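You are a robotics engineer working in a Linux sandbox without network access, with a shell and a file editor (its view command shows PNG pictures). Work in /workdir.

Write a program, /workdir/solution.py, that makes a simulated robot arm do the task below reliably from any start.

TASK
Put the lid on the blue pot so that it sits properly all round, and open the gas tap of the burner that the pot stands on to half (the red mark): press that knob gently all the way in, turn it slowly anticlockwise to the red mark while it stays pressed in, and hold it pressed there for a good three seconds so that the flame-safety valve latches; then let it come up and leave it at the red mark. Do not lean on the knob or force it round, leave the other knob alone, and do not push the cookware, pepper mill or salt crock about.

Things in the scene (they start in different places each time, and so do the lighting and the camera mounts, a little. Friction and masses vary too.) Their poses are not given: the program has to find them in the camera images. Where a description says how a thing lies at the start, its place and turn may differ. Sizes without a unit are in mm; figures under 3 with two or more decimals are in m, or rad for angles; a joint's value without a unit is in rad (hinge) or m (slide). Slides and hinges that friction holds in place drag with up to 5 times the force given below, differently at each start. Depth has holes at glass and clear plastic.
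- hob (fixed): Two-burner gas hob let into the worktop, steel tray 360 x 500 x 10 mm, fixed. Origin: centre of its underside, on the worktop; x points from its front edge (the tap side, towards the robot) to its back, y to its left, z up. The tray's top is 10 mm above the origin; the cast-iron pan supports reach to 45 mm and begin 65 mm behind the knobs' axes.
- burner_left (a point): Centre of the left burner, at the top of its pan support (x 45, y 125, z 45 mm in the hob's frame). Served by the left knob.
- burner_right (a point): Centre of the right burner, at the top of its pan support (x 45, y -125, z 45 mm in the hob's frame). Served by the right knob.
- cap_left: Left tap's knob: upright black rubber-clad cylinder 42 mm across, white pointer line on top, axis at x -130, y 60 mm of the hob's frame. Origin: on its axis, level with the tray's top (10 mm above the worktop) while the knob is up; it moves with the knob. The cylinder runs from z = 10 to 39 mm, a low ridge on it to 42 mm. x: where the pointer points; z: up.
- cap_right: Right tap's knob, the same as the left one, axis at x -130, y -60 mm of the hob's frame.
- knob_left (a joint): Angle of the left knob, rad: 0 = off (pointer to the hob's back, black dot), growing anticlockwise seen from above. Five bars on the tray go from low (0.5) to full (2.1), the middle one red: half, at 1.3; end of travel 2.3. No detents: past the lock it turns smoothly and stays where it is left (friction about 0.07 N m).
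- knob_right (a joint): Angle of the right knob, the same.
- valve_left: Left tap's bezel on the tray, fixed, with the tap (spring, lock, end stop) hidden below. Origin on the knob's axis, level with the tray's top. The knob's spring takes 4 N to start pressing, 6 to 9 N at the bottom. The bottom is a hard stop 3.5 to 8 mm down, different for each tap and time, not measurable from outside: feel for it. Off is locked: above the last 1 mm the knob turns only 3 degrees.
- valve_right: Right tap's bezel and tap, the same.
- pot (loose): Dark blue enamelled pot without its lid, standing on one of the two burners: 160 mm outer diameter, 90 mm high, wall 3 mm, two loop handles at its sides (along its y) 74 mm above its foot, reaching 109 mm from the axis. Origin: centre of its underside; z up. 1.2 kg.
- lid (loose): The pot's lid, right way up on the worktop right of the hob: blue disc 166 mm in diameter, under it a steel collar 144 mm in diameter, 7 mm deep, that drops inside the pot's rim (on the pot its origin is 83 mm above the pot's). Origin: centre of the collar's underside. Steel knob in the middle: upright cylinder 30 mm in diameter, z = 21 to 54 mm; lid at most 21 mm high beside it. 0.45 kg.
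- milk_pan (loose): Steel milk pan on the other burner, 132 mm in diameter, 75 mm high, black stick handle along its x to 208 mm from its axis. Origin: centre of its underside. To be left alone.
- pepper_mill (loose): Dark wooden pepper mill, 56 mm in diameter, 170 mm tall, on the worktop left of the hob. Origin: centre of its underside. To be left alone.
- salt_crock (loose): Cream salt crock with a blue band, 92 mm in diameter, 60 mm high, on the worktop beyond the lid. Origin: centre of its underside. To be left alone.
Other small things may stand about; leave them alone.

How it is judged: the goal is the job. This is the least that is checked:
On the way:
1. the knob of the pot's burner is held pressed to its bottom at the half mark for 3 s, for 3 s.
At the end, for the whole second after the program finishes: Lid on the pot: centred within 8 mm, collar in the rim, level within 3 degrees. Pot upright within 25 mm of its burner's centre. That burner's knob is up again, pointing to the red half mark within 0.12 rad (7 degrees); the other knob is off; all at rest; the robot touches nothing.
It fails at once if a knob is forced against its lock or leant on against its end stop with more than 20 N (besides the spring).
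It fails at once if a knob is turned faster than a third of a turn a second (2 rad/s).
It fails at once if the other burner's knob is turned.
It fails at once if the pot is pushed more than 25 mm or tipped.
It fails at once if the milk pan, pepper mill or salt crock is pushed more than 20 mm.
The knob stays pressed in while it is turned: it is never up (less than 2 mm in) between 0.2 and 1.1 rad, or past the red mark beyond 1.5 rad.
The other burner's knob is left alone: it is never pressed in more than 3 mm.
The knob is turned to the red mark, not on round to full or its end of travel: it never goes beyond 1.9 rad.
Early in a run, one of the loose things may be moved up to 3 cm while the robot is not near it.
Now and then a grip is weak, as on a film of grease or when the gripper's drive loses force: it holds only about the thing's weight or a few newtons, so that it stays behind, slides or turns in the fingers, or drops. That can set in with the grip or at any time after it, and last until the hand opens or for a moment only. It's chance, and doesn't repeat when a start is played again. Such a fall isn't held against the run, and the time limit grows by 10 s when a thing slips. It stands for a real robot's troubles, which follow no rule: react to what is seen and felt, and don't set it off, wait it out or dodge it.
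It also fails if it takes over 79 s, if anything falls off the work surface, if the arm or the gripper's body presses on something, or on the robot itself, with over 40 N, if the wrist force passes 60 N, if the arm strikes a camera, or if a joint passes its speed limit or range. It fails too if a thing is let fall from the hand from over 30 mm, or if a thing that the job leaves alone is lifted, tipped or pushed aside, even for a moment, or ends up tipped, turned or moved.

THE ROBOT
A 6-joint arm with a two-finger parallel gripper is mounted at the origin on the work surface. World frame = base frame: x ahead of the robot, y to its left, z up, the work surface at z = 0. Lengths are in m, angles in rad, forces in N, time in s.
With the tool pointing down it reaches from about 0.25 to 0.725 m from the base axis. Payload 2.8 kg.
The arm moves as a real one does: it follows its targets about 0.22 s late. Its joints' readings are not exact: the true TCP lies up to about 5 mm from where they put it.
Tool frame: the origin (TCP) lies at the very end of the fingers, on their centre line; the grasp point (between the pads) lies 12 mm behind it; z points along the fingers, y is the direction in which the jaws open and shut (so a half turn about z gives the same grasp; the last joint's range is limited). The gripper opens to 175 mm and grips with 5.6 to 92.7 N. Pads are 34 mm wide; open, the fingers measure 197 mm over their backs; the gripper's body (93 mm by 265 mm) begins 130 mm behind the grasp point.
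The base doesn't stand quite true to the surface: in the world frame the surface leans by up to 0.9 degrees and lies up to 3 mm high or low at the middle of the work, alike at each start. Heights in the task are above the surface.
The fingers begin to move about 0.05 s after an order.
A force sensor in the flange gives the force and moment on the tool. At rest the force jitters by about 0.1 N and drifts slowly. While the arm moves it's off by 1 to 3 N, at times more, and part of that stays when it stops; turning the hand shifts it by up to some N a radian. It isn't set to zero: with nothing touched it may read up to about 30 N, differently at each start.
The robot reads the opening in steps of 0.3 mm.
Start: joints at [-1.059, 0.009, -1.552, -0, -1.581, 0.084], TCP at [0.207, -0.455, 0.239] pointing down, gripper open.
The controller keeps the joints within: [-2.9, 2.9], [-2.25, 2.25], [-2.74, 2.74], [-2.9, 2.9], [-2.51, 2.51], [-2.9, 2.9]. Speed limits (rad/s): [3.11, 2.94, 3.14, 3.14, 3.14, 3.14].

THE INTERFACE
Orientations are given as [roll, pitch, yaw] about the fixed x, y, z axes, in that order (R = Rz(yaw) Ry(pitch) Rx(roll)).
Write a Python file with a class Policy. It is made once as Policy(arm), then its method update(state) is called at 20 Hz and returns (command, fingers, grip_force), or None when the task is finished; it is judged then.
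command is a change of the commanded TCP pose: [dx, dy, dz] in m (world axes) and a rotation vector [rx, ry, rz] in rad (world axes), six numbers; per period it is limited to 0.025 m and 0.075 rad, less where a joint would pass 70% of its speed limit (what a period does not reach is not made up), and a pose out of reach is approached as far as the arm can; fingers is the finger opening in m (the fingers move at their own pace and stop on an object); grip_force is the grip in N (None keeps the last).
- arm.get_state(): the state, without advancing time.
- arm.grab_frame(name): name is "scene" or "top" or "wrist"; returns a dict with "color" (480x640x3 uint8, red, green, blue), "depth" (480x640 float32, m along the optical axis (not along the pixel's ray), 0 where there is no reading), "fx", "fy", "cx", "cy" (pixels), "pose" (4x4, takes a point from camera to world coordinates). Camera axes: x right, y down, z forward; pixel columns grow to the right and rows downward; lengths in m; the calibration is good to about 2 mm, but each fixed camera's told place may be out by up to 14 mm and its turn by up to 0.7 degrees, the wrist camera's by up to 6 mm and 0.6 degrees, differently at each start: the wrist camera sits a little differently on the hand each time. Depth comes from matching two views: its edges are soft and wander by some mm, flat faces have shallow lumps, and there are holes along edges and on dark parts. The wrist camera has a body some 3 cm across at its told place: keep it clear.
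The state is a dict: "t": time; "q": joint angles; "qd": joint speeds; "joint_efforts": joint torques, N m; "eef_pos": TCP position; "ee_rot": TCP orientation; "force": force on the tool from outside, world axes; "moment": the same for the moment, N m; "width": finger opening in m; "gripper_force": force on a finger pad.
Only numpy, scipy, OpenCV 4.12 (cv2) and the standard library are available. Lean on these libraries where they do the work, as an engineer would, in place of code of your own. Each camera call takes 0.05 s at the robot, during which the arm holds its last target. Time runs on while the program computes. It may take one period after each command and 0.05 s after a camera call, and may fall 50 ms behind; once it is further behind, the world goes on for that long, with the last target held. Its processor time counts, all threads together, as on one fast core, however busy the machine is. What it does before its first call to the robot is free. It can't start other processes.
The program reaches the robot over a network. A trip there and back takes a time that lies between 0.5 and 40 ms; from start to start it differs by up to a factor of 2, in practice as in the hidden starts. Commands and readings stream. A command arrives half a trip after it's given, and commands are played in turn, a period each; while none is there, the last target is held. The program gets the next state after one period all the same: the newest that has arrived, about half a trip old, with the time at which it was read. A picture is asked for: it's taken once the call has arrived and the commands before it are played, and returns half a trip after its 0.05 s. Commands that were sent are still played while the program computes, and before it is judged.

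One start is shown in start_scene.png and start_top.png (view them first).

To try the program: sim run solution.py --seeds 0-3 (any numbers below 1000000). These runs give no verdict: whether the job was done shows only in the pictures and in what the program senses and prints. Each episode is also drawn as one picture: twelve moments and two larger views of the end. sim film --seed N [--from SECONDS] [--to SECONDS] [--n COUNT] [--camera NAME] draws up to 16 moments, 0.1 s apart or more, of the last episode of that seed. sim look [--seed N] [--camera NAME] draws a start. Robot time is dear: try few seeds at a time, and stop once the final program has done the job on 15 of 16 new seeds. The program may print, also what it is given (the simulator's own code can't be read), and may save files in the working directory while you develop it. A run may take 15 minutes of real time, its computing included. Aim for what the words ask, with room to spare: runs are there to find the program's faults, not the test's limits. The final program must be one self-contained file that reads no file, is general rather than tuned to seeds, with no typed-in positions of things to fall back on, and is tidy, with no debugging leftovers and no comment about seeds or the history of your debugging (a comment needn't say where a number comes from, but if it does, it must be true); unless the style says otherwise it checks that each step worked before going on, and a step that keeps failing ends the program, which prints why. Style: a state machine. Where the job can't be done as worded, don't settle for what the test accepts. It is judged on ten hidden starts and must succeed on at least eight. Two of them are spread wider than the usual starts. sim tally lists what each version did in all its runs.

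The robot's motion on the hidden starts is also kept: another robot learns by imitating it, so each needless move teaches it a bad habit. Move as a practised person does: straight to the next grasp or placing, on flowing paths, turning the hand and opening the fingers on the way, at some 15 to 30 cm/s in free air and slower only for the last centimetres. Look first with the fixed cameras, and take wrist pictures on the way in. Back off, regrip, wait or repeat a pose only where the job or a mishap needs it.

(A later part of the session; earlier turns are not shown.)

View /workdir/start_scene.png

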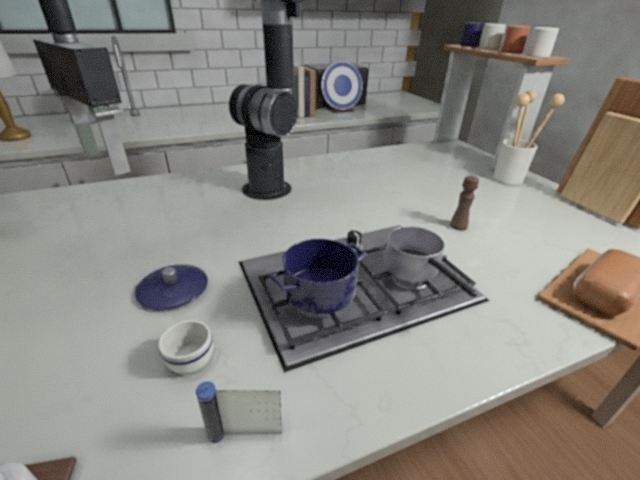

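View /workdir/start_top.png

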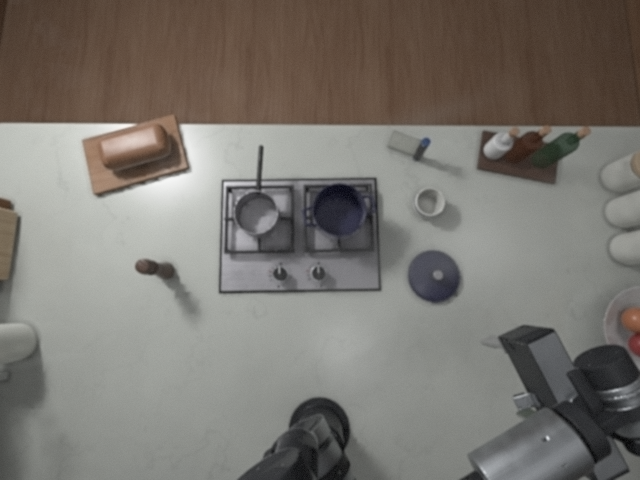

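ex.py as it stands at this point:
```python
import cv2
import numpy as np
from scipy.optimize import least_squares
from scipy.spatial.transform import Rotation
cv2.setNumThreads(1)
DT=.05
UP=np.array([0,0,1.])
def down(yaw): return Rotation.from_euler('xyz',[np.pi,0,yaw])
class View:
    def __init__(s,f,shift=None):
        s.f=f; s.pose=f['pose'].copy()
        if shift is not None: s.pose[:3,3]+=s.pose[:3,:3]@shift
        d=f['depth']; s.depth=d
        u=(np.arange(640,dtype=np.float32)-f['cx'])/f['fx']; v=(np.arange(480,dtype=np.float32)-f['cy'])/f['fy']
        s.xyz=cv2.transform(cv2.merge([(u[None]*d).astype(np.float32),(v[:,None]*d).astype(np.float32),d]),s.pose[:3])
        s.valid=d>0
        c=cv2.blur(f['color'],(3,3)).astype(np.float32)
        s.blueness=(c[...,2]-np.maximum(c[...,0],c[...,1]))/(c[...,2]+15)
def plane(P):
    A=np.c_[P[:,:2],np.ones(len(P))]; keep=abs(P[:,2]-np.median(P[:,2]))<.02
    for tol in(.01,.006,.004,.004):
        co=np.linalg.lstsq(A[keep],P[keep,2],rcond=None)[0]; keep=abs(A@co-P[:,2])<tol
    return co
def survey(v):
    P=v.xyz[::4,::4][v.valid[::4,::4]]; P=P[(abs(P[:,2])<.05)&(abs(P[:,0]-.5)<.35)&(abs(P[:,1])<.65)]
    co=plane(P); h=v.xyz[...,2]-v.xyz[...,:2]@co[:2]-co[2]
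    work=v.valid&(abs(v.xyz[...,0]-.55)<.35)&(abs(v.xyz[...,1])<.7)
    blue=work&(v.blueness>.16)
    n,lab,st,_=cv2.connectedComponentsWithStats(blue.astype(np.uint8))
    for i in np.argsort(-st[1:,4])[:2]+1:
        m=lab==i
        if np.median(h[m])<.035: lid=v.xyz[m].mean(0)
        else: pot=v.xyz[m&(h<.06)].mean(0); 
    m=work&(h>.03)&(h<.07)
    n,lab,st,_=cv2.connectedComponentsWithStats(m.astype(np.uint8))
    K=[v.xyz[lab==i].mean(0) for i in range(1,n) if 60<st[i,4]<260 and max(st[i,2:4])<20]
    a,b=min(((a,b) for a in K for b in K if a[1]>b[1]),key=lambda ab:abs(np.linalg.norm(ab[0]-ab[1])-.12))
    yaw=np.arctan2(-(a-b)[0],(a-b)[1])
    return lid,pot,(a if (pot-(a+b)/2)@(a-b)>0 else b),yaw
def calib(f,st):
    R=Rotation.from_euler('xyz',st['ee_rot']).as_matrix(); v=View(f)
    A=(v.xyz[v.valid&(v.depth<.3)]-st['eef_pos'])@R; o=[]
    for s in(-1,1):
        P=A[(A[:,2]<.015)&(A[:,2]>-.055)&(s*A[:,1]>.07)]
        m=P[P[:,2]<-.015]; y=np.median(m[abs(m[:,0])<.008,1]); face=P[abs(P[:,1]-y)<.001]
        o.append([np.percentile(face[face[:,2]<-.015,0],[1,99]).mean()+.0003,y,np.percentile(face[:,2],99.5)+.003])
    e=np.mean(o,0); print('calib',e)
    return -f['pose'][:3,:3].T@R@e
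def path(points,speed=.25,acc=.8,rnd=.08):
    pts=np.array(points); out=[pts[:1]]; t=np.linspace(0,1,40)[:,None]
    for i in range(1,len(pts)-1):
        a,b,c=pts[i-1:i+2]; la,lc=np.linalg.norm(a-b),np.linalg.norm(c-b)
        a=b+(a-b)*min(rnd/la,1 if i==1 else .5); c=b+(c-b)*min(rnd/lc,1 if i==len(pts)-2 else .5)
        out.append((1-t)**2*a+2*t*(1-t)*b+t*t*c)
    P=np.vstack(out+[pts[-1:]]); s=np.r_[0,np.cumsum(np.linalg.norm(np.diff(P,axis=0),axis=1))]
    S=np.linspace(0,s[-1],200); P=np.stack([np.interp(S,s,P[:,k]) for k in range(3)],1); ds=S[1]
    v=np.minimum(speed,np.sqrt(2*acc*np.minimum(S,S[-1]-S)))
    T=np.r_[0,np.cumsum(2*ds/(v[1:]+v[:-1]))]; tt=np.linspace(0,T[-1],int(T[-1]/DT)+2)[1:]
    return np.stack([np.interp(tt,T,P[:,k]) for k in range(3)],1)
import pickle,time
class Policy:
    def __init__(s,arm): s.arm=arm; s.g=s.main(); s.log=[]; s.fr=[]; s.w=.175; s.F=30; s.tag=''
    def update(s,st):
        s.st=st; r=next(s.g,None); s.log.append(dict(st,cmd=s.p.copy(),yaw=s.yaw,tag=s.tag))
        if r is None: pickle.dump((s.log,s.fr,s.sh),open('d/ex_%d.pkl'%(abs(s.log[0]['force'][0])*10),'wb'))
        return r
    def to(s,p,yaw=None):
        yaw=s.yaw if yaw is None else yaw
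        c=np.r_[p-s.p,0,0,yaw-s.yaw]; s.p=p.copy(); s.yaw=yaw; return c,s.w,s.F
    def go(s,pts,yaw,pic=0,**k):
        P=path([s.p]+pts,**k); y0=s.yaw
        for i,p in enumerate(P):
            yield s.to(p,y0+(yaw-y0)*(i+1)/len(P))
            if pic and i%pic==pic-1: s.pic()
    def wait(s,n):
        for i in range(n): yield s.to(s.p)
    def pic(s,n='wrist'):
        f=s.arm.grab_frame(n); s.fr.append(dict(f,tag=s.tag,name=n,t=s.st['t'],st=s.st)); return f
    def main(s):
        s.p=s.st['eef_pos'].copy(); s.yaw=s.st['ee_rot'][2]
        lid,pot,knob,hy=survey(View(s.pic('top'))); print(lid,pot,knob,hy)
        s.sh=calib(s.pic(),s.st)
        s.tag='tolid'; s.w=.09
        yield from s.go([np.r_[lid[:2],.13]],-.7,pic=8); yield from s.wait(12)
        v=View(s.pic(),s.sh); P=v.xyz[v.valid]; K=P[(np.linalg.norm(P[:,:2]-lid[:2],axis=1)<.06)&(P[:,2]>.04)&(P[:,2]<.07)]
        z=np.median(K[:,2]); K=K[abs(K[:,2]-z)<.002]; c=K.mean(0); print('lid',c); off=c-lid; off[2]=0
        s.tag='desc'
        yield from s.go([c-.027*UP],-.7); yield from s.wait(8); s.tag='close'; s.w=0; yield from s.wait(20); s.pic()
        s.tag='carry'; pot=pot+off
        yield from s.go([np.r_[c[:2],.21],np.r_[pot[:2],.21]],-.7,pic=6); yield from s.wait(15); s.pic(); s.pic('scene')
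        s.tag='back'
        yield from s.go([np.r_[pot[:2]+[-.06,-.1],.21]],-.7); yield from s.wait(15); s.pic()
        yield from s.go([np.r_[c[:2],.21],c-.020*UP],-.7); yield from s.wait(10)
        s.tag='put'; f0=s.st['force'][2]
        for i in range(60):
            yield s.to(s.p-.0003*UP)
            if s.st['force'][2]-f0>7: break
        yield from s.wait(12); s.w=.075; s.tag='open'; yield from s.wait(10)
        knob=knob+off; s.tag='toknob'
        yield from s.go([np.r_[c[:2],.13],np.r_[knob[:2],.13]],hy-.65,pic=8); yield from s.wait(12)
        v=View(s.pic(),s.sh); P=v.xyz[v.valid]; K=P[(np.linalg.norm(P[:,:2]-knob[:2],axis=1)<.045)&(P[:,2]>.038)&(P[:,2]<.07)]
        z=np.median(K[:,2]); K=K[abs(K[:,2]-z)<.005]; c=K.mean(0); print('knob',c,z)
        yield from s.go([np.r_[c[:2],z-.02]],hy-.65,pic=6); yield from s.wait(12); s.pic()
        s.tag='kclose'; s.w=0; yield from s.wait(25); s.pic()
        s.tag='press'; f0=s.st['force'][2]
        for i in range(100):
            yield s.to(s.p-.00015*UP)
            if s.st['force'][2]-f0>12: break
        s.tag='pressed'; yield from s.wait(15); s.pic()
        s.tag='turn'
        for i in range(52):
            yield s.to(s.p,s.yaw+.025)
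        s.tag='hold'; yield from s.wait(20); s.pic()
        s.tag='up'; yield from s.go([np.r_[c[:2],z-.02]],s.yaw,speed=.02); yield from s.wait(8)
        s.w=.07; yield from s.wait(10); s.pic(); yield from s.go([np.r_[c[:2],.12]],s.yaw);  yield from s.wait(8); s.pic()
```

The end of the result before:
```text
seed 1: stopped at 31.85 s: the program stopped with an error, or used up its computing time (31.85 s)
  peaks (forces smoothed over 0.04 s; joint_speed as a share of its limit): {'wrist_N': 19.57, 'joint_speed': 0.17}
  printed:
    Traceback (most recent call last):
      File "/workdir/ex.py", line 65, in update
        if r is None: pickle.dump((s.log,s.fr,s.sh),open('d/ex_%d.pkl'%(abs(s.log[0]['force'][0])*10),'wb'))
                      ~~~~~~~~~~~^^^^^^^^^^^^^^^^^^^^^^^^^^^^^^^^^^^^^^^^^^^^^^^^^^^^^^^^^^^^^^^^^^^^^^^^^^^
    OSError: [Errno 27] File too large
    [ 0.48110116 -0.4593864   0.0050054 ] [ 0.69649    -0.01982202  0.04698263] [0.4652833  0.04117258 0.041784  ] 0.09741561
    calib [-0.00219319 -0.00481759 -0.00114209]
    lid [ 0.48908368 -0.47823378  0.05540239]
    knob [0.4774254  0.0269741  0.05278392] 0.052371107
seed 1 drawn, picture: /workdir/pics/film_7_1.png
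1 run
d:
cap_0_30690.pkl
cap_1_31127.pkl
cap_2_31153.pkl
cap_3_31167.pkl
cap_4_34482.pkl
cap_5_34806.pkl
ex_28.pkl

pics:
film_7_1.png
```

```bash
cd /workdir; ls -la d; rm d/ex_28.pkl; python3 - <<'E'
s=open('ex.py').read()
s=s.replace("""        if r is None: pickle.dump((s.log,s.fr,s.sh),open('d/ex_%d.pkl'%(abs(s.log[0]['force'][0])*10),'wb'))
""","""        if r is None:
            n='d/ex_%d'%(abs(s.log[0]['force'][0])*10)
            pickle.dump((s.log,s.sh),open(n+'.pkl','wb'))
            for i,f in enumerate(s.fr): pickle.dump(f,open(n+'_f%02d.pkl'%i,'wb'))
""")
open('ex.py','w').write(s)
E
df -h . | tail -1
```

View /workdir/pics/film_7_1.png

```text
total 115968
drwxr-xr-x 2 agent agent     4096 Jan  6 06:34 .
drwxr-xr-x 4 agent agent     4096 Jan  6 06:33 ..
-rw-r--r-- 1 agent agent  8603660 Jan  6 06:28 cap_0_30690.pkl
-rw-r--r-- 1 agent agent  8603660 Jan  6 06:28 cap_1_31127.pkl
-rw-r--r-- 1 agent agent  8603660 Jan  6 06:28 cap_2_31153.pkl
-rw-r--r-- 1 agent agent  8603660 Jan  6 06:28 cap_3_31167.pkl
-rw-r--r-- 1 agent agent  8603660 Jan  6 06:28 cap_4_34482.pkl
-rw-r--r-- 1 agent agent  8603660 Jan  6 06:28 cap_5_34806.pkl
-rw-r--r-- 1 agent agent 67108864 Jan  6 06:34 ex_28.pkl
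/dev/vda        252G  1.7G   80G   3% /
```

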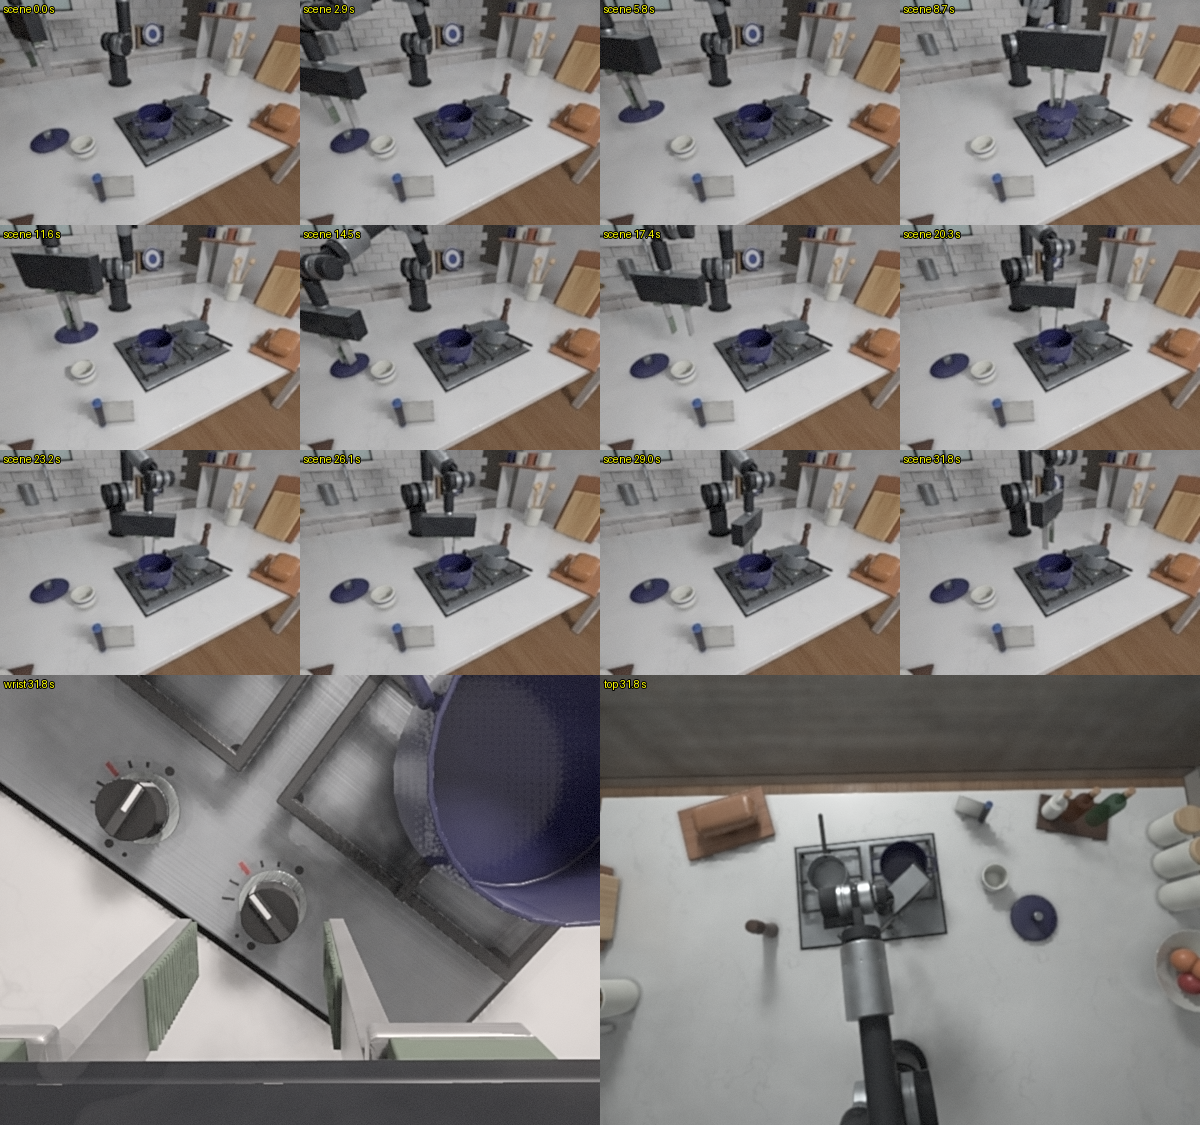

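```bash
cd /workdir; sim run ex.py --seeds 5; cat > l.py <<'E'
import pickle,sys,numpy as np
np.set_printoptions(precision=2,suppress=True,linewidth=200)
log=pickle.load(open(sys.argv[1],'rb'))[0]
tags=sys.argv[2].split(','); step=int(sys.argv[3]) if len(sys.argv)>3 else 1
f0=log[0]['force'];m0=log[0]['moment']
for l in log[::step]:
    if l['tag'] in tags or tags==['all']:
        print('%.2f %-7s'%(l['t'],l['tag']),'cmd',l['cmd']*1000,'err',(l['eef_pos']-l['cmd'])*1000,'yaw %.3f %.3f'%(l['yaw'],l['ee_rot'][2]),'F',l['force']-f0,'M',l['moment']-m0,'w %.1f g %.1f'%(l['width']*1000,l['gripper_force']))
E
ls d/ex*.pkl | grep -v _f; python3 l.py $(ls d/ex*.pkl | grep -v _f) close,carry,put,open
```

```bash
cd /workdir; python3 l.py $(ls d/ex*.pkl | grep -v _f) kclose,press,pressed,turn,hold,up
```

```text
seed 5: ran (35.96 s, 0.06 s of it while the program computed)
  peaks (forces smoothed over 0.04 s; joint_speed as a share of its limit): {'wrist_N': 18.69, 'joint_speed': 0.3}
  printed:
    [ 0.47542933 -0.43009374  0.01319214] [0.7069831  0.23078951 0.05147159] [0.4875501  0.14609735 0.0419426 ] -0.056551058
    calib [0.00513158 0.00103591 0.0010295 ]
    lid [ 0.48549804 -0.43444163  0.0552091 ]
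    knob [0.4887472  0.15286714 0.05298381] 0.052679155
seed 5 drawn, picture: /workdir/pics/film_8_5.png
1 run
d/ex_43.pkl
3.56 close   cmd [ 485.5  -434.44   28.21] err [ 0.39 -0.37  1.58] yaw -0.700 -0.700 F [-0.82 -0.95 -0.04] M [-0.07 -0.01  0.4 ] w 90.1 g 0.0
3.61 close   cmd [ 485.5  -434.44   28.21] err [ 0.39 -0.34  1.38] yaw -0.700 -0.700 F [-1.11 -0.72  0.04] M [-0.07 -0.01  0.39] w 90.1 g 0.0
3.66 close   cmd [ 485.5  -434.44   28.21] err [ 0.33 -0.31  1.18] yaw -0.700 -0.700 F [-1.26 -0.81 -0.34] M [-0.07 -0.01  0.39] w 84.5 g 0.0
3.71 close   cmd [ 485.5  -434.44   28.21] err [ 0.26 -0.26  0.96] yaw -0.700 -0.700 F [-0.74 -0.8   0.01] M [-0.06 -0.01  0.38] w 74.2 g 0.0
3.76 close   cmd [ 485.5  -434.44   28.21] err [ 0.21 -0.21  0.8 ] yaw -0.700 -0.700 F [-1.06 -0.94 -0.07] M [-0.07 -0.    0.4 ] w 62.5 g 0.0
3.81 close   cmd [ 485.5  -434.44   28.21] err [ 0.17 -0.17  0.64] yaw -0.700 -0.700 F [-1.11 -0.87 -0.02] M [-0.07 -0.02  0.38] w 50.3 g 0.0
3.86 close   cmd [ 485.5  -434.44   28.21] err [ 0.13 -0.14  0.54] yaw -0.700 -0.700 F [-1.   -1.24  0.02] M [-0.08 -0.    0.39] w 37.8 g 0.0
3.91 close   cmd [ 485.5  -434.44   28.21] err [ 0.08 -0.13  0.47] yaw -0.700 -0.700 F [-0.63 -0.28  0.59] M [ 0.27 -0.3   0.38] w 29.5 g 30.0
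3.96 close   cmd [ 485.5  -434.44   28.21] err [ 0.13 -0.14  0.5 ] yaw -0.700 -0.700 F [-0.96 -0.59  1.37] M [ 0.1  -0.12  0.4 ] w 29.5 g 30.0
4.01 close   cmd [ 485.5  -434.44   28.21] err [ 0.12 -0.11  0.48] yaw -0.700 -0.700 F [-0.68 -0.74  1.42] M [ 0.12 -0.13  0.4 ] w 29.5 g 30.0
4.06 close   cmd [ 485.5  -434.44   28.21] err [ 0.12 -0.13  0.51] yaw -0.700 -0.700 F [-0.75 -0.55  1.48] M [ 0.12 -0.13  0.39] w 29.5 g 30.0
4.11 close   cmd [ 485.5  -434.44   28.21] err [ 0.13 -0.11  0.49] yaw -0.700 -0.700 F [-0.68 -0.56  1.66] M [ 0.11 -0.14  0.39] w 29.5 g 30.0
4.16 close   cmd [ 485.5  -434.44   28.21] err [ 0.11 -0.11  0.47] yaw -0.700 -0.700 F [-0.81 -0.6   1.16] M [ 0.11 -0.14  0.4 ] w 29.5 g 30.0
4.21 close   cmd [ 485.5  -434.44   28.21] err [ 0.11 -0.14  0.5 ] yaw -0.700 -0.700 F [-0.65 -0.61  1.41] M [ 0.11 -0.13  0.39] w 29.5 g 30.0
4.26 close   cmd [ 485.5  -434.44   28.21] err [ 0.11 -0.12  0.48] yaw -0.700 -0.700 F [-0.8  -0.33  1.38] M [ 0.11 -0.13  0.39] w 29.5 g 30.0
4.31 close   cmd [ 485.5  -434.44   28.21] err [ 0.13 -0.12  0.5 ] yaw -0.700 -0.700 F [-0.96 -0.66  1.42] M [ 0.12 -0.14  0.4 ] w 29.5 g 30.0
4.36 close   cmd [ 485.5  -434.44   28.21] err [ 0.09 -0.09  0.46] yaw -0.700 -0.700 F [-0.92 -0.58  1.57] M [ 0.12 -0.13  0.39] w 29.5 g 30.0
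4.41 close   cmd [ 485.5  -434.44   28.21] err [ 0.11 -0.14  0.48] yaw -0.700 -0.700 F [-0.79 -0.04  3.54] M [ 0.18 -0.11  0.39] w 29.5 g 30.0
4.46 close   cmd [ 485.5  -434.44   28.21] err [ 0.13 -0.13  0.49] yaw -0.700 -0.700 F [-1.    0.03  4.27] M [ 0.22 -0.1   0.39] w 29.5 g 30.0
4.51 close   cmd [ 485.5  -434.44   28.21] err [ 0.09 -0.11  0.46] yaw -0.700 -0.700 F [-1.09 -0.09  4.23] M [ 0.22 -0.1   0.39] w 29.5 g 30.0
4.56 carry   cmd [ 485.5  -434.44   30.26] err [ 0.13 -0.13 -1.55] yaw -0.700 -0.700 F [-0.84 -0.16  4.24] M [ 0.22 -0.1   0.39] w 29.5 g 30.0
4.66 carry   cmd [ 485.5  -434.44   32.31] err [ 0.1  -0.14 -3.64] yaw -0.700 -0.700 F [-0.84 -0.16  4.57] M [ 0.21 -0.1   0.39] w 29.5 g 30.0
4.71 carry   cmd [ 485.5  -434.44   37.1 ] err [ 0.13 -0.13 -8.39] yaw -0.700 -0.700 F [-0.85 -0.23  4.5 ] M [ 0.21 -0.1   0.39] w 29.5 g 30.0
4.76 carry   cmd [ 485.5  -434.44   44.02] err [  0.1   -0.14 -15.33] yaw -0.700 -0.700 F [-0.71 -0.18  4.27] M [ 0.22 -0.11  0.39] w 29.5 g 30.0
4.81 carry   cmd [ 485.5  -434.44   52.85] err [  0.13  -0.12 -24.16] yaw -0.700 -0.700 F [-0.89 -0.12  4.2 ] M [ 0.21 -0.12  0.39] w 29.5 g 30.0
4.86 carry   cmd [ 485.5  -434.44   63.67] err [ -0.35   0.23 -34.91] yaw -0.700 -0.700 F [ 0.04 -1.14 -5.54] M [-0.19 -0.31  0.37] w 29.5 g 30.0
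4.91 carry   cmd [ 485.5  -434.44   75.94] err [ -1.94   1.5  -45.83] yaw -0.700 -0.700 F [-1.55  0.49 -9.04] M [0.02 0.03 0.39] w 29.5 g 30.0
5.01 carry   cmd [ 485.5  -434.44   88.34] err [ -2.64   2.03 -47.03] yaw -0.700 -0.700 F [-2.01  0.37 -6.98] M [0.05 0.07 0.39] w 29.5 g 30.0
5.06 carry   cmd [ 485.5  -434.44  100.74] err [ -1.35   1.04 -51.32] yaw -0.700 -0.700 F [-0.44 -0.07 -5.58] M [-0.13 -0.12  0.39] w 29.5 g 30.0
5.11 carry   cmd [ 485.5  -434.44  113.14] err [ -0.51   0.38 -55.26] yaw -0.700 -0.700 F [ 0.19  0.29 -6.23] M [-0.15 -0.12  0.39] w 29.5 g 30.0
5.16 carry   cmd [ 485.5  -434.44  125.54] err [ -0.32   0.22 -58.4 ] yaw -0.700 -0.700 F [ 1.04 -0.78 -5.34] M [-0.08 -0.03  0.4 ] w 29.5 g 30.0
5.21 carry   cmd [ 485.58 -434.22  137.94] err [ -0.31  -0.08 -60.7 ] yaw -0.700 -0.700 F [-0.56 -1.41 -5.34] M [-0.08 -0.02  0.39] w 29.5 g 30.0
5.26 carry   cmd [ 486.   -433.02  150.27] err [ -0.55  -1.41 -62.03] yaw -0.700 -0.700 F [-0.13 -0.71 -6.  ] M [-0.07 -0.03  0.39] w 29.5 g 30.0
5.36 carry   cmd [ 486.89 -430.47  162.36] err [ -0.99  -4.34 -50.87] yaw -0.700 -0.700 F [-0.94  0.8  -4.51] M [-0.04  0.01  0.38] w 29.5 g 30.0
5.41 carry   cmd [ 488.37 -426.26  173.9 ] err [ -1.96  -8.89 -52.06] yaw -0.700 -0.700 F [ 0.16 -0.65 -4.73] M [-0.17 -0.07  0.39] w 29.5 g 30.0
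5.46 carry   cmd [ 490.51 -420.13  184.43] err [ -4.08 -14.68 -53.42] yaw -0.700 -0.700 F [-0.57 -0.38 -6.92] M [-0.2  -0.04  0.39] w 29.5 g 30.0
5.51 carry   cmd [ 493.34 -412.06  193.37] err [ -7.05 -21.63 -53.1 ] yaw -0.700 -0.701 F [-1.86 -1.29 -5.79] M [-0.19  0.04  0.39] w 29.5 g 30.0
5.56 carry   cmd [ 496.74 -402.36  200.28] err [-10.12 -29.44 -50.07] yaw -0.700 -0.701 F [-0.39 -2.06 -6.54] M [-0.23  0.07  0.39] w 29.5 g 30.0
5.61 carry   cmd [ 500.51 -391.6   205.1 ] err [-12.85 -37.34 -44.47] yaw -0.700 -0.702 F [-0.92 -1.92 -6.56] M [-0.28  0.07  0.39] w 29.5 g 30.0
5.72 carry   cmd [ 504.48 -380.26  208.11] err [-12.45 -37.89 -26.1 ] yaw -0.700 -0.702 F [-0.82  0.59 -2.76] M [-0.04 -0.02  0.38] w 29.5 g 30.0
5.77 carry   cmd [ 508.55 -368.65  209.62] err [-14.23 -43.82 -20.16] yaw -0.700 -0.701 F [-0.98 -0.83 -2.72] M [-0.13 -0.04  0.4 ] w 29.5 g 30.0
5.82 carry   cmd [ 512.65 -356.96  210.  ] err [-16.21 -49.37 -14.98] yaw -0.700 -0.701 F [-1.36 -2.77 -1.97] M [-0.26  0.02  0.39] w 29.5 g 30.0
5.87 carry   cmd [ 516.75 -345.25  210.  ] err [-17.58 -53.83 -10.11] yaw -0.700 -0.702 F [-2.26 -3.21 -2.97] M [-0.26  0.13  0.39] w 29.5 g 30.0
5.92 carry   cmd [ 520.85 -333.55  210.  ] err [-18.09 -57.06  -5.9 ] yaw -0.700 -0.702 F [-2.01 -2.66 -2.5 ] M [-0.3   0.01  0.39] w 29.5 g 30.0
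5.97 carry   cmd [ 524.95 -321.85  210.  ] err [-18.45 -58.8   -3.02] yaw -0.700 -0.702 F [-2.44 -2.63 -3.52] M [-0.2  -0.01  0.38] w 29.5 g 30.0
6.07 carry   cmd [ 529.05 -310.14  210.  ] err [-15.04 -48.6    0.05] yaw -0.700 -0.700 F [-0.04 -0.38 -4.5 ] M [ 0.14 -0.11  0.38] w 29.5 g 30.0
6.12 carry   cmd [ 533.15 -298.44  210.  ] err [-15.97 -50.55   0.88] yaw -0.700 -0.698 F [-0.21  0.73 -5.86] M [ 0.05 -0.1   0.39] w 29.5 g 30.0
6.17 carry   cmd [ 537.25 -286.74  210.  ] err [-17.48 -53.31   1.19] yaw -0.700 -0.699 F [-0.56 -1.14 -4.58] M [-0.13 -0.02  0.4 ] w 29.5 g 30.0
6.22 carry   cmd [ 541.35 -275.03  210.  ] err [-19.03 -55.69   1.1 ] yaw -0.700 -0.700 F [-2.02 -1.89 -4.96] M [-0.21  0.01  0.39] w 29.5 g 30.0
6.27 carry   cmd [ 545.45 -263.33  210.  ] err [-20.31 -57.32   1.02] yaw -0.700 -0.700 F [-1.65 -0.42 -6.22] M [-0.2   0.02  0.39] w 29.5 g 30.0
6.32 carry   cmd [ 549.55 -251.63  210.  ] err [-21.25 -58.23   0.98] yaw -0.700 -0.701 F [-2.87 -0.59 -6.1 ] M [-0.11  0.07  0.4 ] w 29.5 g 30.0
6.42 carry   cmd [ 553.65 -239.92  210.  ] err [-17.63 -47.79   1.15] yaw -0.700 -0.700 F [ 0.35  0.72 -5.75] M [ 0.18 -0.13  0.4 ] w 29.5 g 30.0
6.47 carry   cmd [ 557.75 -228.22  210.  ] err [-18.37 -49.81   1.28] yaw -0.700 -0.698 F [-0.08 -0.89 -5.89] M [ 0.05 -0.08  0.4 ] w 29.5 g 30.0
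6.52 carry   cmd [ 561.85 -216.52  210.  ] err [-19.41 -52.74   1.4 ] yaw -0.700 -0.699 F [-0.57 -1.84 -5.83] M [-0.12 -0.02  0.4 ] w 29.5 g 30.0
6.57 carry   cmd [ 565.95 -204.81  210.  ] err [-20.35 -55.4    1.37] yaw -0.700 -0.700 F [-0.57 -2.45 -5.48] M [-0.2  0.   0.4] w 29.5 g 30.0
6.62 carry   cmd [ 570.05 -193.11  210.  ] err [-21.05 -57.27   1.28] yaw -0.700 -0.700 F [-0.59 -0.88 -5.82] M [-0.19  0.    0.38] w 29.5 g 30.0
6.67 carry   cmd [ 574.15 -181.41  210.  ] err [-21.46 -58.43   1.24] yaw -0.700 -0.701 F [ 0.52 -0.5  -4.41] M [-0.14 -0.02  0.38] w 29.5 g 30.0
6.77 carry   cmd [ 578.25 -169.7   210.  ] err [-17.76 -48.01   1.28] yaw -0.700 -0.699 F [-2.1  -0.38 -5.79] M [ 0.16 -0.12  0.4 ] w 29.5 g 30.0
6.82 carry   cmd [ 582.35 -158.    210.  ] err [-18.5  -50.02   1.31] yaw -0.700 -0.698 F [-0.83 -0.05 -5.55] M [ 0.06 -0.09  0.4 ] w 29.5 g 30.0
6.87 carry   cmd [ 586.46 -146.3   210.  ] err [-19.58 -52.91   1.35] yaw -0.700 -0.699 F [-0.92  0.07 -6.55] M [-0.12  0.01  0.41] w 29.5 g 30.0
6.92 carry   cmd [ 590.56 -134.59  210.  ] err [-20.6  -55.55   1.32] yaw -0.700 -0.700 F [-1.17 -1.8  -5.96] M [-0.2  -0.01  0.39] w 29.5 g 30.0
6.97 carry   cmd [ 594.66 -122.89  210.  ] err [-21.49 -57.38   1.35] yaw -0.700 -0.700 F [-0.9  -1.67 -6.42] M [-0.18 -0.04  0.4 ] w 29.5 g 30.0
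7.02 carry   cmd [ 598.76 -111.19  210.  ] err [-22.32 -58.46   1.37] yaw -0.700 -0.700 F [-0.25 -1.62 -6.1 ] M [-0.16  0.06  0.39] w 29.5 g 30.0
7.12 carry   cmd [602.86 -99.48 210.  ] err [-18.63 -48.09   1.96] yaw -0.700 -0.699 F [-1.65 -0.66 -4.82] M [ 0.15 -0.09  0.41] w 29.5 g 30.0
7.17 carry   cmd [606.96 -87.78 210.  ] err [-19.13 -50.12   2.16] yaw -0.700 -0.698 F [-2.08  0.67 -4.32] M [ 0.08 -0.08  0.4 ] w 29.5 g 30.0
7.22 carry   cmd [611.06 -76.08 210.  ] err [-19.96 -53.05   2.18] yaw -0.700 -0.699 F [-1.27 -1.64 -4.75] M [-0.11  0.02  0.4 ] w 29.5 g 30.0
7.27 carry   cmd [615.16 -64.37 210.  ] err [-20.54 -55.75   2.2 ] yaw -0.700 -0.700 F [-0.44 -2.78 -4.68] M [-0.2   0.04  0.39] w 29.5 g 30.0
7.32 carry   cmd [619.26 -52.67 210.  ] err [-20.71 -57.71   2.24] yaw -0.700 -0.700 F [-1.28 -1.37 -4.26] M [-0.18 -0.01  0.38] w 29.5 g 30.0
7.37 carry   cmd [623.36 -40.97 210.  ] err [-20.87 -58.88   2.31] yaw -0.700 -0.700 F [-0.25 -1.38 -4.7 ] M [-0.15 -0.02  0.39] w 29.5 g 30.0
7.47 carry   cmd [627.46 -29.26 210.  ] err [-17.16 -48.46   2.34] yaw -0.700 -0.699 F [ 0.75 -0.27 -4.87] M [ 0.18 -0.1   0.39] w 29.5 g 30.0
7.52 carry   cmd [631.56 -17.56 210.  ] err [-17.88 -50.41   2.19] yaw -0.700 -0.698 F [-0.64  0.44 -4.77] M [ 0.08 -0.08  0.39] w 29.5 g 30.0
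7.57 carry   cmd [635.66  -5.86 210.  ] err [-19.07 -53.32   2.04] yaw -0.700 -0.699 F [-1.45 -1.75 -5.03] M [-0.12  0.03  0.39] w 29.5 g 30.0
7.62 carry   cmd [639.76   5.85 210.  ] err [-20.   -56.03   2.  ] yaw -0.700 -0.700 F [-1.47 -3.24 -5.71] M [-0.2   0.04  0.39] w 29.5 g 30.0
7.67 carry   cmd [643.86  17.55 210.  ] err [-20.55 -57.97   1.98] yaw -0.700 -0.700 F [-2.47 -1.68 -5.49] M [-0.18  0.03  0.39] w 29.5 g 30.0
7.72 carry   cmd [647.96  29.25 210.  ] err [-20.83 -59.16   2.02] yaw -0.700 -0.701 F [-0.69 -1.43 -5.24] M [-0.13  0.01  0.4 ] w 29.5 g 30.0
7.82 carry   cmd [652.06  40.96 210.  ] err [-17.02 -48.75   2.02] yaw -0.700 -0.700 F [-0.87  0.2  -5.67] M [ 0.14 -0.11  0.39] w 29.5 g 30.0
7.87 carry   cmd [656.16  52.66 210.  ] err [-17.72 -50.69   1.78] yaw -0.700 -0.699 F [-0.36 -0.61 -5.28] M [ 0.08 -0.09  0.4 ] w 29.5 g 30.0
7.92 carry   cmd [660.26  64.36 210.  ] err [-18.97 -53.59   1.53] yaw -0.700 -0.699 F [ 0.4  -1.43 -5.82] M [-0.1   0.03  0.4 ] w 29.5 g 30.0
7.97 carry   cmd [664.36  76.07 210.  ] err [-19.89 -56.31   1.53] yaw -0.700 -0.700 F [-0.26 -1.17 -5.13] M [-0.17  0.05  0.38] w 29.5 g 30.0
8.02 carry   cmd [668.47  87.77 210.  ] err [-20.34 -58.26   1.52] yaw -0.700 -0.701 F [-0.11 -0.34 -5.47] M [-0.17  0.01  0.39] w 29.5 g 30.0
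8.07 carry   cmd [672.57  99.47 210.  ] err [-20.55 -59.45   1.56] yaw -0.700 -0.701 F [ 0.1  -1.69 -5.  ] M [-0.12 -0.01  0.39] w 29.5 g 30.0
8.18 carry   cmd [676.67 111.18 210.  ] err [-16.05 -47.25   1.46] yaw -0.700 -0.700 F [ 0.16  0.46 -4.9 ] M [ 0.2  -0.14  0.38] w 29.5 g 30.0
8.22 carry   cmd [680.77 122.88 210.  ] err [-16.93 -49.55   1.06] yaw -0.700 -0.699 F [ 0.59  0.5  -6.19] M [ 0.08 -0.14  0.4 ] w 29.5 g 30.0
8.28 carry   cmd [684.87 134.58 210.  ] err [-18.52 -52.93   0.84] yaw -0.700 -0.699 F [-0.86 -0.6  -6.12] M [-0.12  0.02  0.4 ] w 29.5 g 30.0
8.32 carry   cmd [688.97 146.29 210.  ] err [-19.75 -55.95   1.08] yaw -0.700 -0.700 F [-1.04 -1.09 -5.07] M [-0.19  0.07  0.39] w 29.5 g 30.0
8.38 carry   cmd [693.07 157.99 210.  ] err [-20.28 -58.05   1.52] yaw -0.700 -0.701 F [-0.79 -2.46 -6.31] M [-0.22  0.03  0.39] w 29.5 g 30.0
8.43 carry   cmd [697.17 169.69 210.  ] err [-20.47 -59.32   1.85] yaw -0.700 -0.701 F [-0.42 -1.82 -6.83] M [-0.15  0.01  0.4 ] w 29.5 g 30.0
8.53 carry   cmd [701.27 181.4  210.  ] err [-16.53 -48.91   1.93] yaw -0.700 -0.700 F [-0.9   0.75 -5.59] M [ 0.15 -0.1   0.39] w 29.5 g 30.0
8.57 carry   cmd [705.33 192.98 210.  ] err [-17.17 -50.66   1.38] yaw -0.700 -0.699 F [ 1.4   1.56 -5.16] M [ 0.11 -0.15  0.4 ] w 29.5 g 30.0
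8.62 carry   cmd [708.9  203.19 210.  ] err [-18.1  -52.11   1.04] yaw -0.700 -0.700 F [-0.92 -0.3  -5.77] M [-0.1   0.02  0.4 ] w 29.5 g 30.0
8.68 carry   cmd [711.82 211.52 210.  ] err [-18.07 -51.44   1.33] yaw -0.700 -0.700 F [-0.57 -1.56 -6.02] M [-0.19  0.06  0.38] w 29.5 g 30.0
8.72 carry   cmd [714.11 218.05 210.  ] err [-16.71 -48.19   1.88] yaw -0.700 -0.701 F [ 0.85 -1.57 -5.38] M [-0.14  0.01  0.4 ] w 29.5 g 30.0
8.78 carry   cmd [715.69 222.57 210.  ] err [-14.35 -42.4    2.25] yaw -0.700 -0.701 F [ 1.39 -0.6  -4.32] M [-0.04 -0.04  0.4 ] w 29.5 g 30.0
8.88 carry   cmd [716.37 224.5  210.  ] err [ -8.09 -24.91   1.71] yaw -0.700 -0.699 F [ 0.45  1.19 -3.08] M [ 0.21 -0.15  0.38] w 29.5 g 30.0
8.93 carry   cmd [717.05 226.44 210.  ] err [ -6.36 -19.38   0.77] yaw -0.700 -0.699 F [ 0.5   1.26 -4.51] M [ 0.21 -0.16  0.39] w 29.5 g 30.0
8.97 carry   cmd [717.05 226.44 210.  ] err [ -4.84 -13.76   0.07] yaw -0.700 -0.698 F [-0.59 -0.06 -5.39] M [ 0.12 -0.08  0.39] w 29.5 g 30.0
9.03 carry   cmd [717.05 226.44 210.  ] err [-3.61 -9.39 -0.22] yaw -0.700 -0.698 F [-1.23  0.28 -5.15] M [ 0.08 -0.05  0.4 ] w 29.5 g 30.0
9.07 carry   cmd [717.05 226.44 210.  ] err [-2.49 -5.96 -0.19] yaw -0.700 -0.699 F [-0.64 -0.26 -4.81] M [ 0.07 -0.08  0.38] w 29.5 g 30.0
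9.12 carry   cmd [717.05 226.44 210.  ] err [-1.6  -3.48 -0.13] yaw -0.700 -0.699 F [-0.81  0.85 -4.61] M [ 0.11 -0.09  0.39] w 29.5 g 30.0
9.18 carry   cmd [717.05 226.44 210.  ] err [-1.06 -1.98 -0.09] yaw -0.700 -0.699 F [-0.62 -0.03 -4.84] M [ 0.05 -0.08  0.39] w 29.5 g 30.0
9.22 carry   cmd [717.05 226.44 210.  ] err [-0.77 -1.25  0.06] yaw -0.700 -0.699 F [-0.66 -0.25 -5.59] M [-0.   -0.06  0.39] w 29.5 g 30.0
9.28 carry   cmd [717.05 226.44 210.  ] err [-0.58 -0.95  0.34] yaw -0.700 -0.700 F [-0.78 -0.97 -4.89] M [-0.03 -0.05  0.38] w 29.5 g 30.0
9.32 carry   cmd [717.05 226.44 210.  ] err [-0.41 -0.84  0.61] yaw -0.700 -0.700 F [-0.35 -0.65 -4.52] M [-0.05 -0.03  0.39] w 29.5 g 30.0
9.38 carry   cmd [717.05 226.44 210.  ] err [-0.26 -0.78  0.83] yaw -0.700 -0.700 F [-0.62 -0.82 -4.88] M [-0.07 -0.04  0.4 ] w 29.5 g 30.0
9.43 carry   cmd [717.05 226.44 210.  ] err [-0.13 -0.73  0.97] yaw -0.700 -0.701 F [-1.   -0.91 -4.81] M [-0.06 -0.04  0.38] w 29.5 g 30.0
9.47 carry   cmd [717.05 226.44 210.  ] err [-0.06 -0.69  0.98] yaw -0.700 -0.701 F [-1.12 -1.12 -4.92] M [-0.07 -0.03  0.39] w 29.5 g 30.0
9.53 carry   cmd [717.05 226.44 210.  ] err [-0.   -0.68  0.88] yaw -0.700 -0.701 F [-1.02 -1.18 -4.95] M [-0.07 -0.03  0.4 ] w 29.5 g 30.0
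9.57 carry   cmd [717.05 226.44 210.  ] err [-0.02 -0.59  0.74] yaw -0.700 -0.701 F [-0.96 -1.   -4.97] M [-0.07 -0.03  0.39] w 29.5 g 30.0
9.62 carry   cmd [717.05 226.44 210.  ] err [-0.02 -0.45  0.64] yaw -0.700 -0.701 F [-0.76 -0.87 -5.02] M [-0.05 -0.03  0.39] w 29.5 g 30.0
9.68 carry   cmd [717.05 226.44 210.  ] err [-0.03 -0.31  0.56] yaw -0.700 -0.700 F [-0.85 -0.67 -4.93] M [-0.05 -0.04  0.39] w 29.5 g 30.0
15.18 put     cmd [ 485.5  -434.44   34.91] err [ 0.06 -0.77  1.63] yaw -0.700 -0.701 F [-0.93 -0.79 -4.74] M [-0.05 -0.01  0.39] w 29.5 g 30.0
15.22 put     cmd [ 485.5  -434.44   34.61] err [-0.04 -0.7   1.7 ] yaw -0.700 -0.701 F [-1.35 -0.93 -4.63] M [-0.04 -0.    0.4 ] w 29.5 g 30.0
15.28 put     cmd [ 485.5  -434.44   34.31] err [-0.1  -0.66  1.77] yaw -0.700 -0.701 F [-1.18 -0.97 -4.97] M [-0.04 -0.01  0.4 ] w 29.5 g 30.0
15.32 put     cmd [ 485.5  -434.44   34.01] err [-0.12 -0.61  1.87] yaw -0.700 -0.701 F [-1.01 -0.68 -5.03] M [-0.05 -0.02  0.4 ] w 29.5 g 30.0
15.38 put     cmd [ 485.5  -434.44   33.71] err [-0.17 -0.59  1.92] yaw -0.700 -0.701 F [-0.85 -0.76 -5.16] M [-0.06 -0.02  0.39] w 29.5 g 30.0
15.43 put     cmd [ 485.5  -434.44   33.41] err [-0.19 -0.56  1.94] yaw -0.700 -0.701 F [-0.55 -0.76 -5.05] M [-0.06 -0.03  0.38] w 29.5 g 30.0
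15.47 put     cmd [ 485.5  -434.44   33.11] err [-0.24 -0.52  1.89] yaw -0.700 -0.701 F [-1.27 -0.72 -4.78] M [-0.04 -0.01  0.39] w 29.5 g 30.0
15.53 put     cmd [ 485.5  -434.44   32.81] err [-0.26 -0.51  1.91] yaw -0.700 -0.701 F [-1.28 -0.52 -5.12] M [-0.05 -0.03  0.39] w 29.5 g 30.0
15.57 put     cmd [ 485.5  -434.44   32.51] err [-0.3  -0.51  1.87] yaw -0.700 -0.701 F [-0.83 -0.61 -4.99] M [-0.06 -0.03  0.39] w 29.5 g 30.0
15.62 put     cmd [ 485.5  -434.44   32.21] err [-0.33 -0.46  1.84] yaw -0.700 -0.701 F [-1.07 -1.01 -4.89] M [-0.05 -0.03  0.39] w 29.5 g 30.0
15.68 put     cmd [ 485.5  -434.44   31.91] err [-0.34 -0.47  1.82] yaw -0.700 -0.701 F [-0.84 -1.16 -4.93] M [-0.06 -0.03  0.39] w 29.5 g 30.0
15.72 put     cmd [ 485.5  -434.44   31.61] err [-0.33 -0.45  1.81] yaw -0.700 -0.701 F [-0.9  -0.91 -4.96] M [-0.06 -0.03  0.39] w 29.5 g 30.0
15.78 put     cmd [ 485.5  -434.44   31.31] err [-0.33 -0.46  1.81] yaw -0.700 -0.701 F [-0.65 -1.03 -5.01] M [-0.06 -0.03  0.39] w 29.5 g 30.0
15.82 put     cmd [ 485.5  -434.44   31.01] err [-0.32 -0.46  1.81] yaw -0.700 -0.701 F [-0.77 -1.   -4.82] M [-0.04 -0.03  0.38] w 29.5 g 30.0
15.88 put     cmd [ 485.5  -434.44   30.71] err [-0.33 -0.45  1.81] yaw -0.700 -0.701 F [-0.78 -0.69 -4.85] M [-0.03 -0.02  0.39] w 29.5 g 30.0
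15.93 put     cmd [ 485.5  -434.44   30.41] err [-0.32 -0.46  1.85] yaw -0.700 -0.701 F [-1.24 -0.66 -4.59] M [-0.05 -0.02  0.4 ] w 29.5 g 30.0
15.97 put     cmd [ 485.5  -434.44   30.11] err [-0.34 -0.46  1.83] yaw -0.700 -0.701 F [-0.9  -1.04 -4.55] M [-0.05 -0.02  0.4 ] w 29.5 g 30.0
16.02 put     cmd [ 485.5  -434.44   29.81] err [-0.35 -0.44  1.8 ] yaw -0.700 -0.701 F [-1.   -1.08 -4.82] M [-0.05 -0.02  0.4 ] w 29.5 g 30.0
16.07 put     cmd [ 485.5  -434.44   29.51] err [-0.35 -0.46  1.81] yaw -0.700 -0.701 F [-0.9  -0.89 -4.77] M [-0.05 -0.02  0.39] w 29.5 g 30.0
16.12 put     cmd [ 485.5  -434.44   29.21] err [-0.35 -0.46  1.82] yaw -0.700 -0.701 F [-0.83 -0.8  -4.46] M [-0.06 -0.02  0.38] w 29.5 g 30.0
16.18 put     cmd [ 485.5  -434.44   28.91] err [-0.34 -0.46  1.84] yaw -0.700 -0.701 F [-1.09 -1.09 -5.1 ] M [-0.07 -0.03  0.39] w 29.5 g 30.0
16.23 put     cmd [ 485.5  -434.44   28.61] err [-0.34 -0.46  1.83] yaw -0.700 -0.701 F [-0.79 -1.13 -5.09] M [-0.06 -0.04  0.38] w 29.5 g 30.0
16.27 put     cmd [ 485.5  -434.44   28.31] err [-0.3  -0.39  1.81] yaw -0.700 -0.701 F [-0.61 -1.16 -5.08] M [-0.07 -0.03  0.38] w 29.5 g 30.0
16.32 put     cmd [ 485.5  -434.44   28.01] err [-0.21 -0.31  1.83] yaw -0.700 -0.700 F [-0.72 -1.09 -5.02] M [-0.06 -0.04  0.38] w 29.5 g 30.0
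16.38 put     cmd [ 485.5  -434.44   27.71] err [-0.12 -0.22  1.82] yaw -0.700 -0.700 F [-0.87 -0.88 -5.11] M [-0.08 -0.03  0.39] w 29.5 g 30.0
16.43 put     cmd [ 485.5  -434.44   27.41] err [-0.1  -0.15  1.8 ] yaw -0.700 -0.700 F [-0.45 -1.13 -4.99] M [-0.07 -0.04  0.38] w 29.5 g 30.0
16.48 put     cmd [ 485.5  -434.44   27.11] err [-0.07 -0.11  1.79] yaw -0.700 -0.700 F [-0.46 -1.25 -4.92] M [-0.07 -0.05  0.38] w 29.5 g 30.0
16.52 put     cmd [ 485.5  -434.44   26.81] err [-0.01 -0.12  1.92] yaw -0.700 -0.700 F [-1.34 -0.66 -0.18] M [0.11 0.09 0.38] w 29.5 g 30.0
16.57 put     cmd [ 485.5  -434.44   26.51] err [ 0.02 -0.12  2.21] yaw -0.700 -0.700 F [-1.29 -0.43  0.83] M [0.14 0.15 0.38] w 29.5 g 30.0
16.62 put     cmd [ 485.5  -434.44   26.21] err [ 0.16 -0.23  2.5 ] yaw -0.700 -0.700 F [-1.49 -0.18  1.18] M [0.19 0.14 0.38] w 29.5 g 30.0
16.68 put     cmd [ 485.5  -434.44   26.21] err [ 0.31 -0.36  2.48] yaw -0.700 -0.700 F [-2.38  0.28  5.87] M [0.34 0.31 0.39] w 29.5 g 30.0
16.73 put     cmd [ 485.5  -434.44   26.21] err [ 0.33 -0.38  2.46] yaw -0.700 -0.700 F [-2.58  0.61  8.42] M [0.43 0.43 0.38] w 29.5 g 30.0
16.77 put     cmd [ 485.5  -434.44   26.21] err [ 0.42 -0.46  2.47] yaw -0.700 -0.700 F [-3.15  0.8  10.03] M [0.47 0.49 0.39] w 29.5 g 30.0
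16.82 put     cmd [ 485.5  -434.44   26.21] err [ 0.51 -0.5   2.45] yaw -0.700 -0.700 F [-3.27  0.76 10.98] M [0.5  0.54 0.4 ] w 29.5 g 30.0
16.88 put     cmd [ 485.5  -434.44   26.21] err [ 0.57 -0.54  2.45] yaw -0.700 -0.700 F [-3.35  0.94 11.36] M [0.52 0.56 0.4 ] w 29.5 g 30.0
16.93 put     cmd [ 485.5  -434.44   26.21] err [ 0.6  -0.59  2.45] yaw -0.700 -0.700 F [-3.11  0.93 11.83] M [0.53 0.57 0.39] w 29.5 g 30.0
16.98 put     cmd [ 485.5  -434.44   26.21] err [ 0.63 -0.61  2.46] yaw -0.700 -0.700 F [-3.45  0.76 11.88] M [0.53 0.58 0.4 ] w 29.5 g 30.0
17.02 put     cmd [ 485.5  -434.44   26.21] err [ 0.64 -0.62  2.44] yaw -0.700 -0.700 F [-3.62  0.84 12.1 ] M [0.53 0.58 0.4 ] w 29.5 g 30.0
17.07 put     cmd [ 485.5  -434.44   26.21] err [ 0.65 -0.63  2.44] yaw -0.700 -0.700 F [-3.24  0.96 11.93] M [0.54 0.59 0.4 ] w 29.5 g 30.0
17.12 put     cmd [ 485.5  -434.44   26.21] err [ 0.68 -0.63  2.46] yaw -0.700 -0.700 F [-3.25  0.71 12.32] M [0.53 0.59 0.4 ] w 29.5 g 30.0
17.18 put     cmd [ 485.5  -434.44   26.21] err [ 0.68 -0.62  2.45] yaw -0.700 -0.700 F [-3.47  0.97 12.1 ] M [0.54 0.58 0.4 ] w 29.5 g 30.0
17.23 put     cmd [ 485.5  -434.44   26.21] err [ 0.65 -0.64  2.43] yaw -0.700 -0.700 F [-3.6   0.87 12.21] M [0.54 0.59 0.4 ] w 29.5 g 30.0
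17.27 open    cmd [ 485.5  -434.44   26.21] err [ 0.67 -0.64  2.44] yaw -0.700 -0.700 F [-3.42  1.01 12.14] M [0.53 0.58 0.4 ] w 29.5 g 30.0
17.32 open    cmd [ 485.5  -434.44   26.21] err [ 0.67 -0.63  2.44] yaw -0.700 -0.700 F [-3.41  1.05 12.09] M [0.54 0.59 0.4 ] w 29.5 g 30.0
17.38 open    cmd [ 485.5  -434.44   26.21] err [ 0.91 -0.8   1.98] yaw -0.700 -0.700 F [-0.48 -1.56  1.43] M [-0.12 -0.07  0.39] w 35.0 g 0.0
17.43 open    cmd [ 485.5  -434.44   26.21] err [ 0.7  -0.65  1.22] yaw -0.700 -0.700 F [-0.98 -1.03  0.63] M [-0.06 -0.02  0.4 ] w 45.0 g 0.0
17.48 open    cmd [ 485.5  -434.44   26.21] err [ 0.34 -0.38  0.6 ] yaw -0.700 -0.700 F [-0.92 -0.75 -0.2 ] M [-0.06 -0.    0.39] w 56.7 g 0.0
17.52 open    cmd [ 485.5  -434.44   26.21] err [ 0.16 -0.24  0.27] yaw -0.700 -0.700 F [-0.92 -1.04  0.11] M [-0.07 -0.02  0.38] w 67.8 g 0.0
17.57 open    cmd [ 485.5  -434.44   26.21] err [ 0.13 -0.22  0.15] yaw -0.700 -0.700 F [-0.93 -1.11  0.03] M [-0.07 -0.03  0.39] w 72.6 g 0.0
17.62 open    cmd [ 485.5  -434.44   26.21] err [ 0.13 -0.21  0.14] yaw -0.700 -0.700 F [-0.73 -1.04 -0.25] M [-0.07 -0.02  0.38] w 74.2 g 0.0
17.68 open    cmd [ 485.5  -434.44   26.21] err [ 0.13 -0.2   0.15] yaw -0.700 -0.700 F [-0.9  -1.   -0.29] M [-0.07 -0.03  0.39] w 74.8 g 0.0
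17.73 open    cmd [ 485.5  -434.44   26.21] err [ 0.11 -0.18  0.12] yaw -0.700 -0.700 F [-0.87 -1.04  0.02] M [-0.08 -0.02  0.39] w 74.8 g 0.0
```

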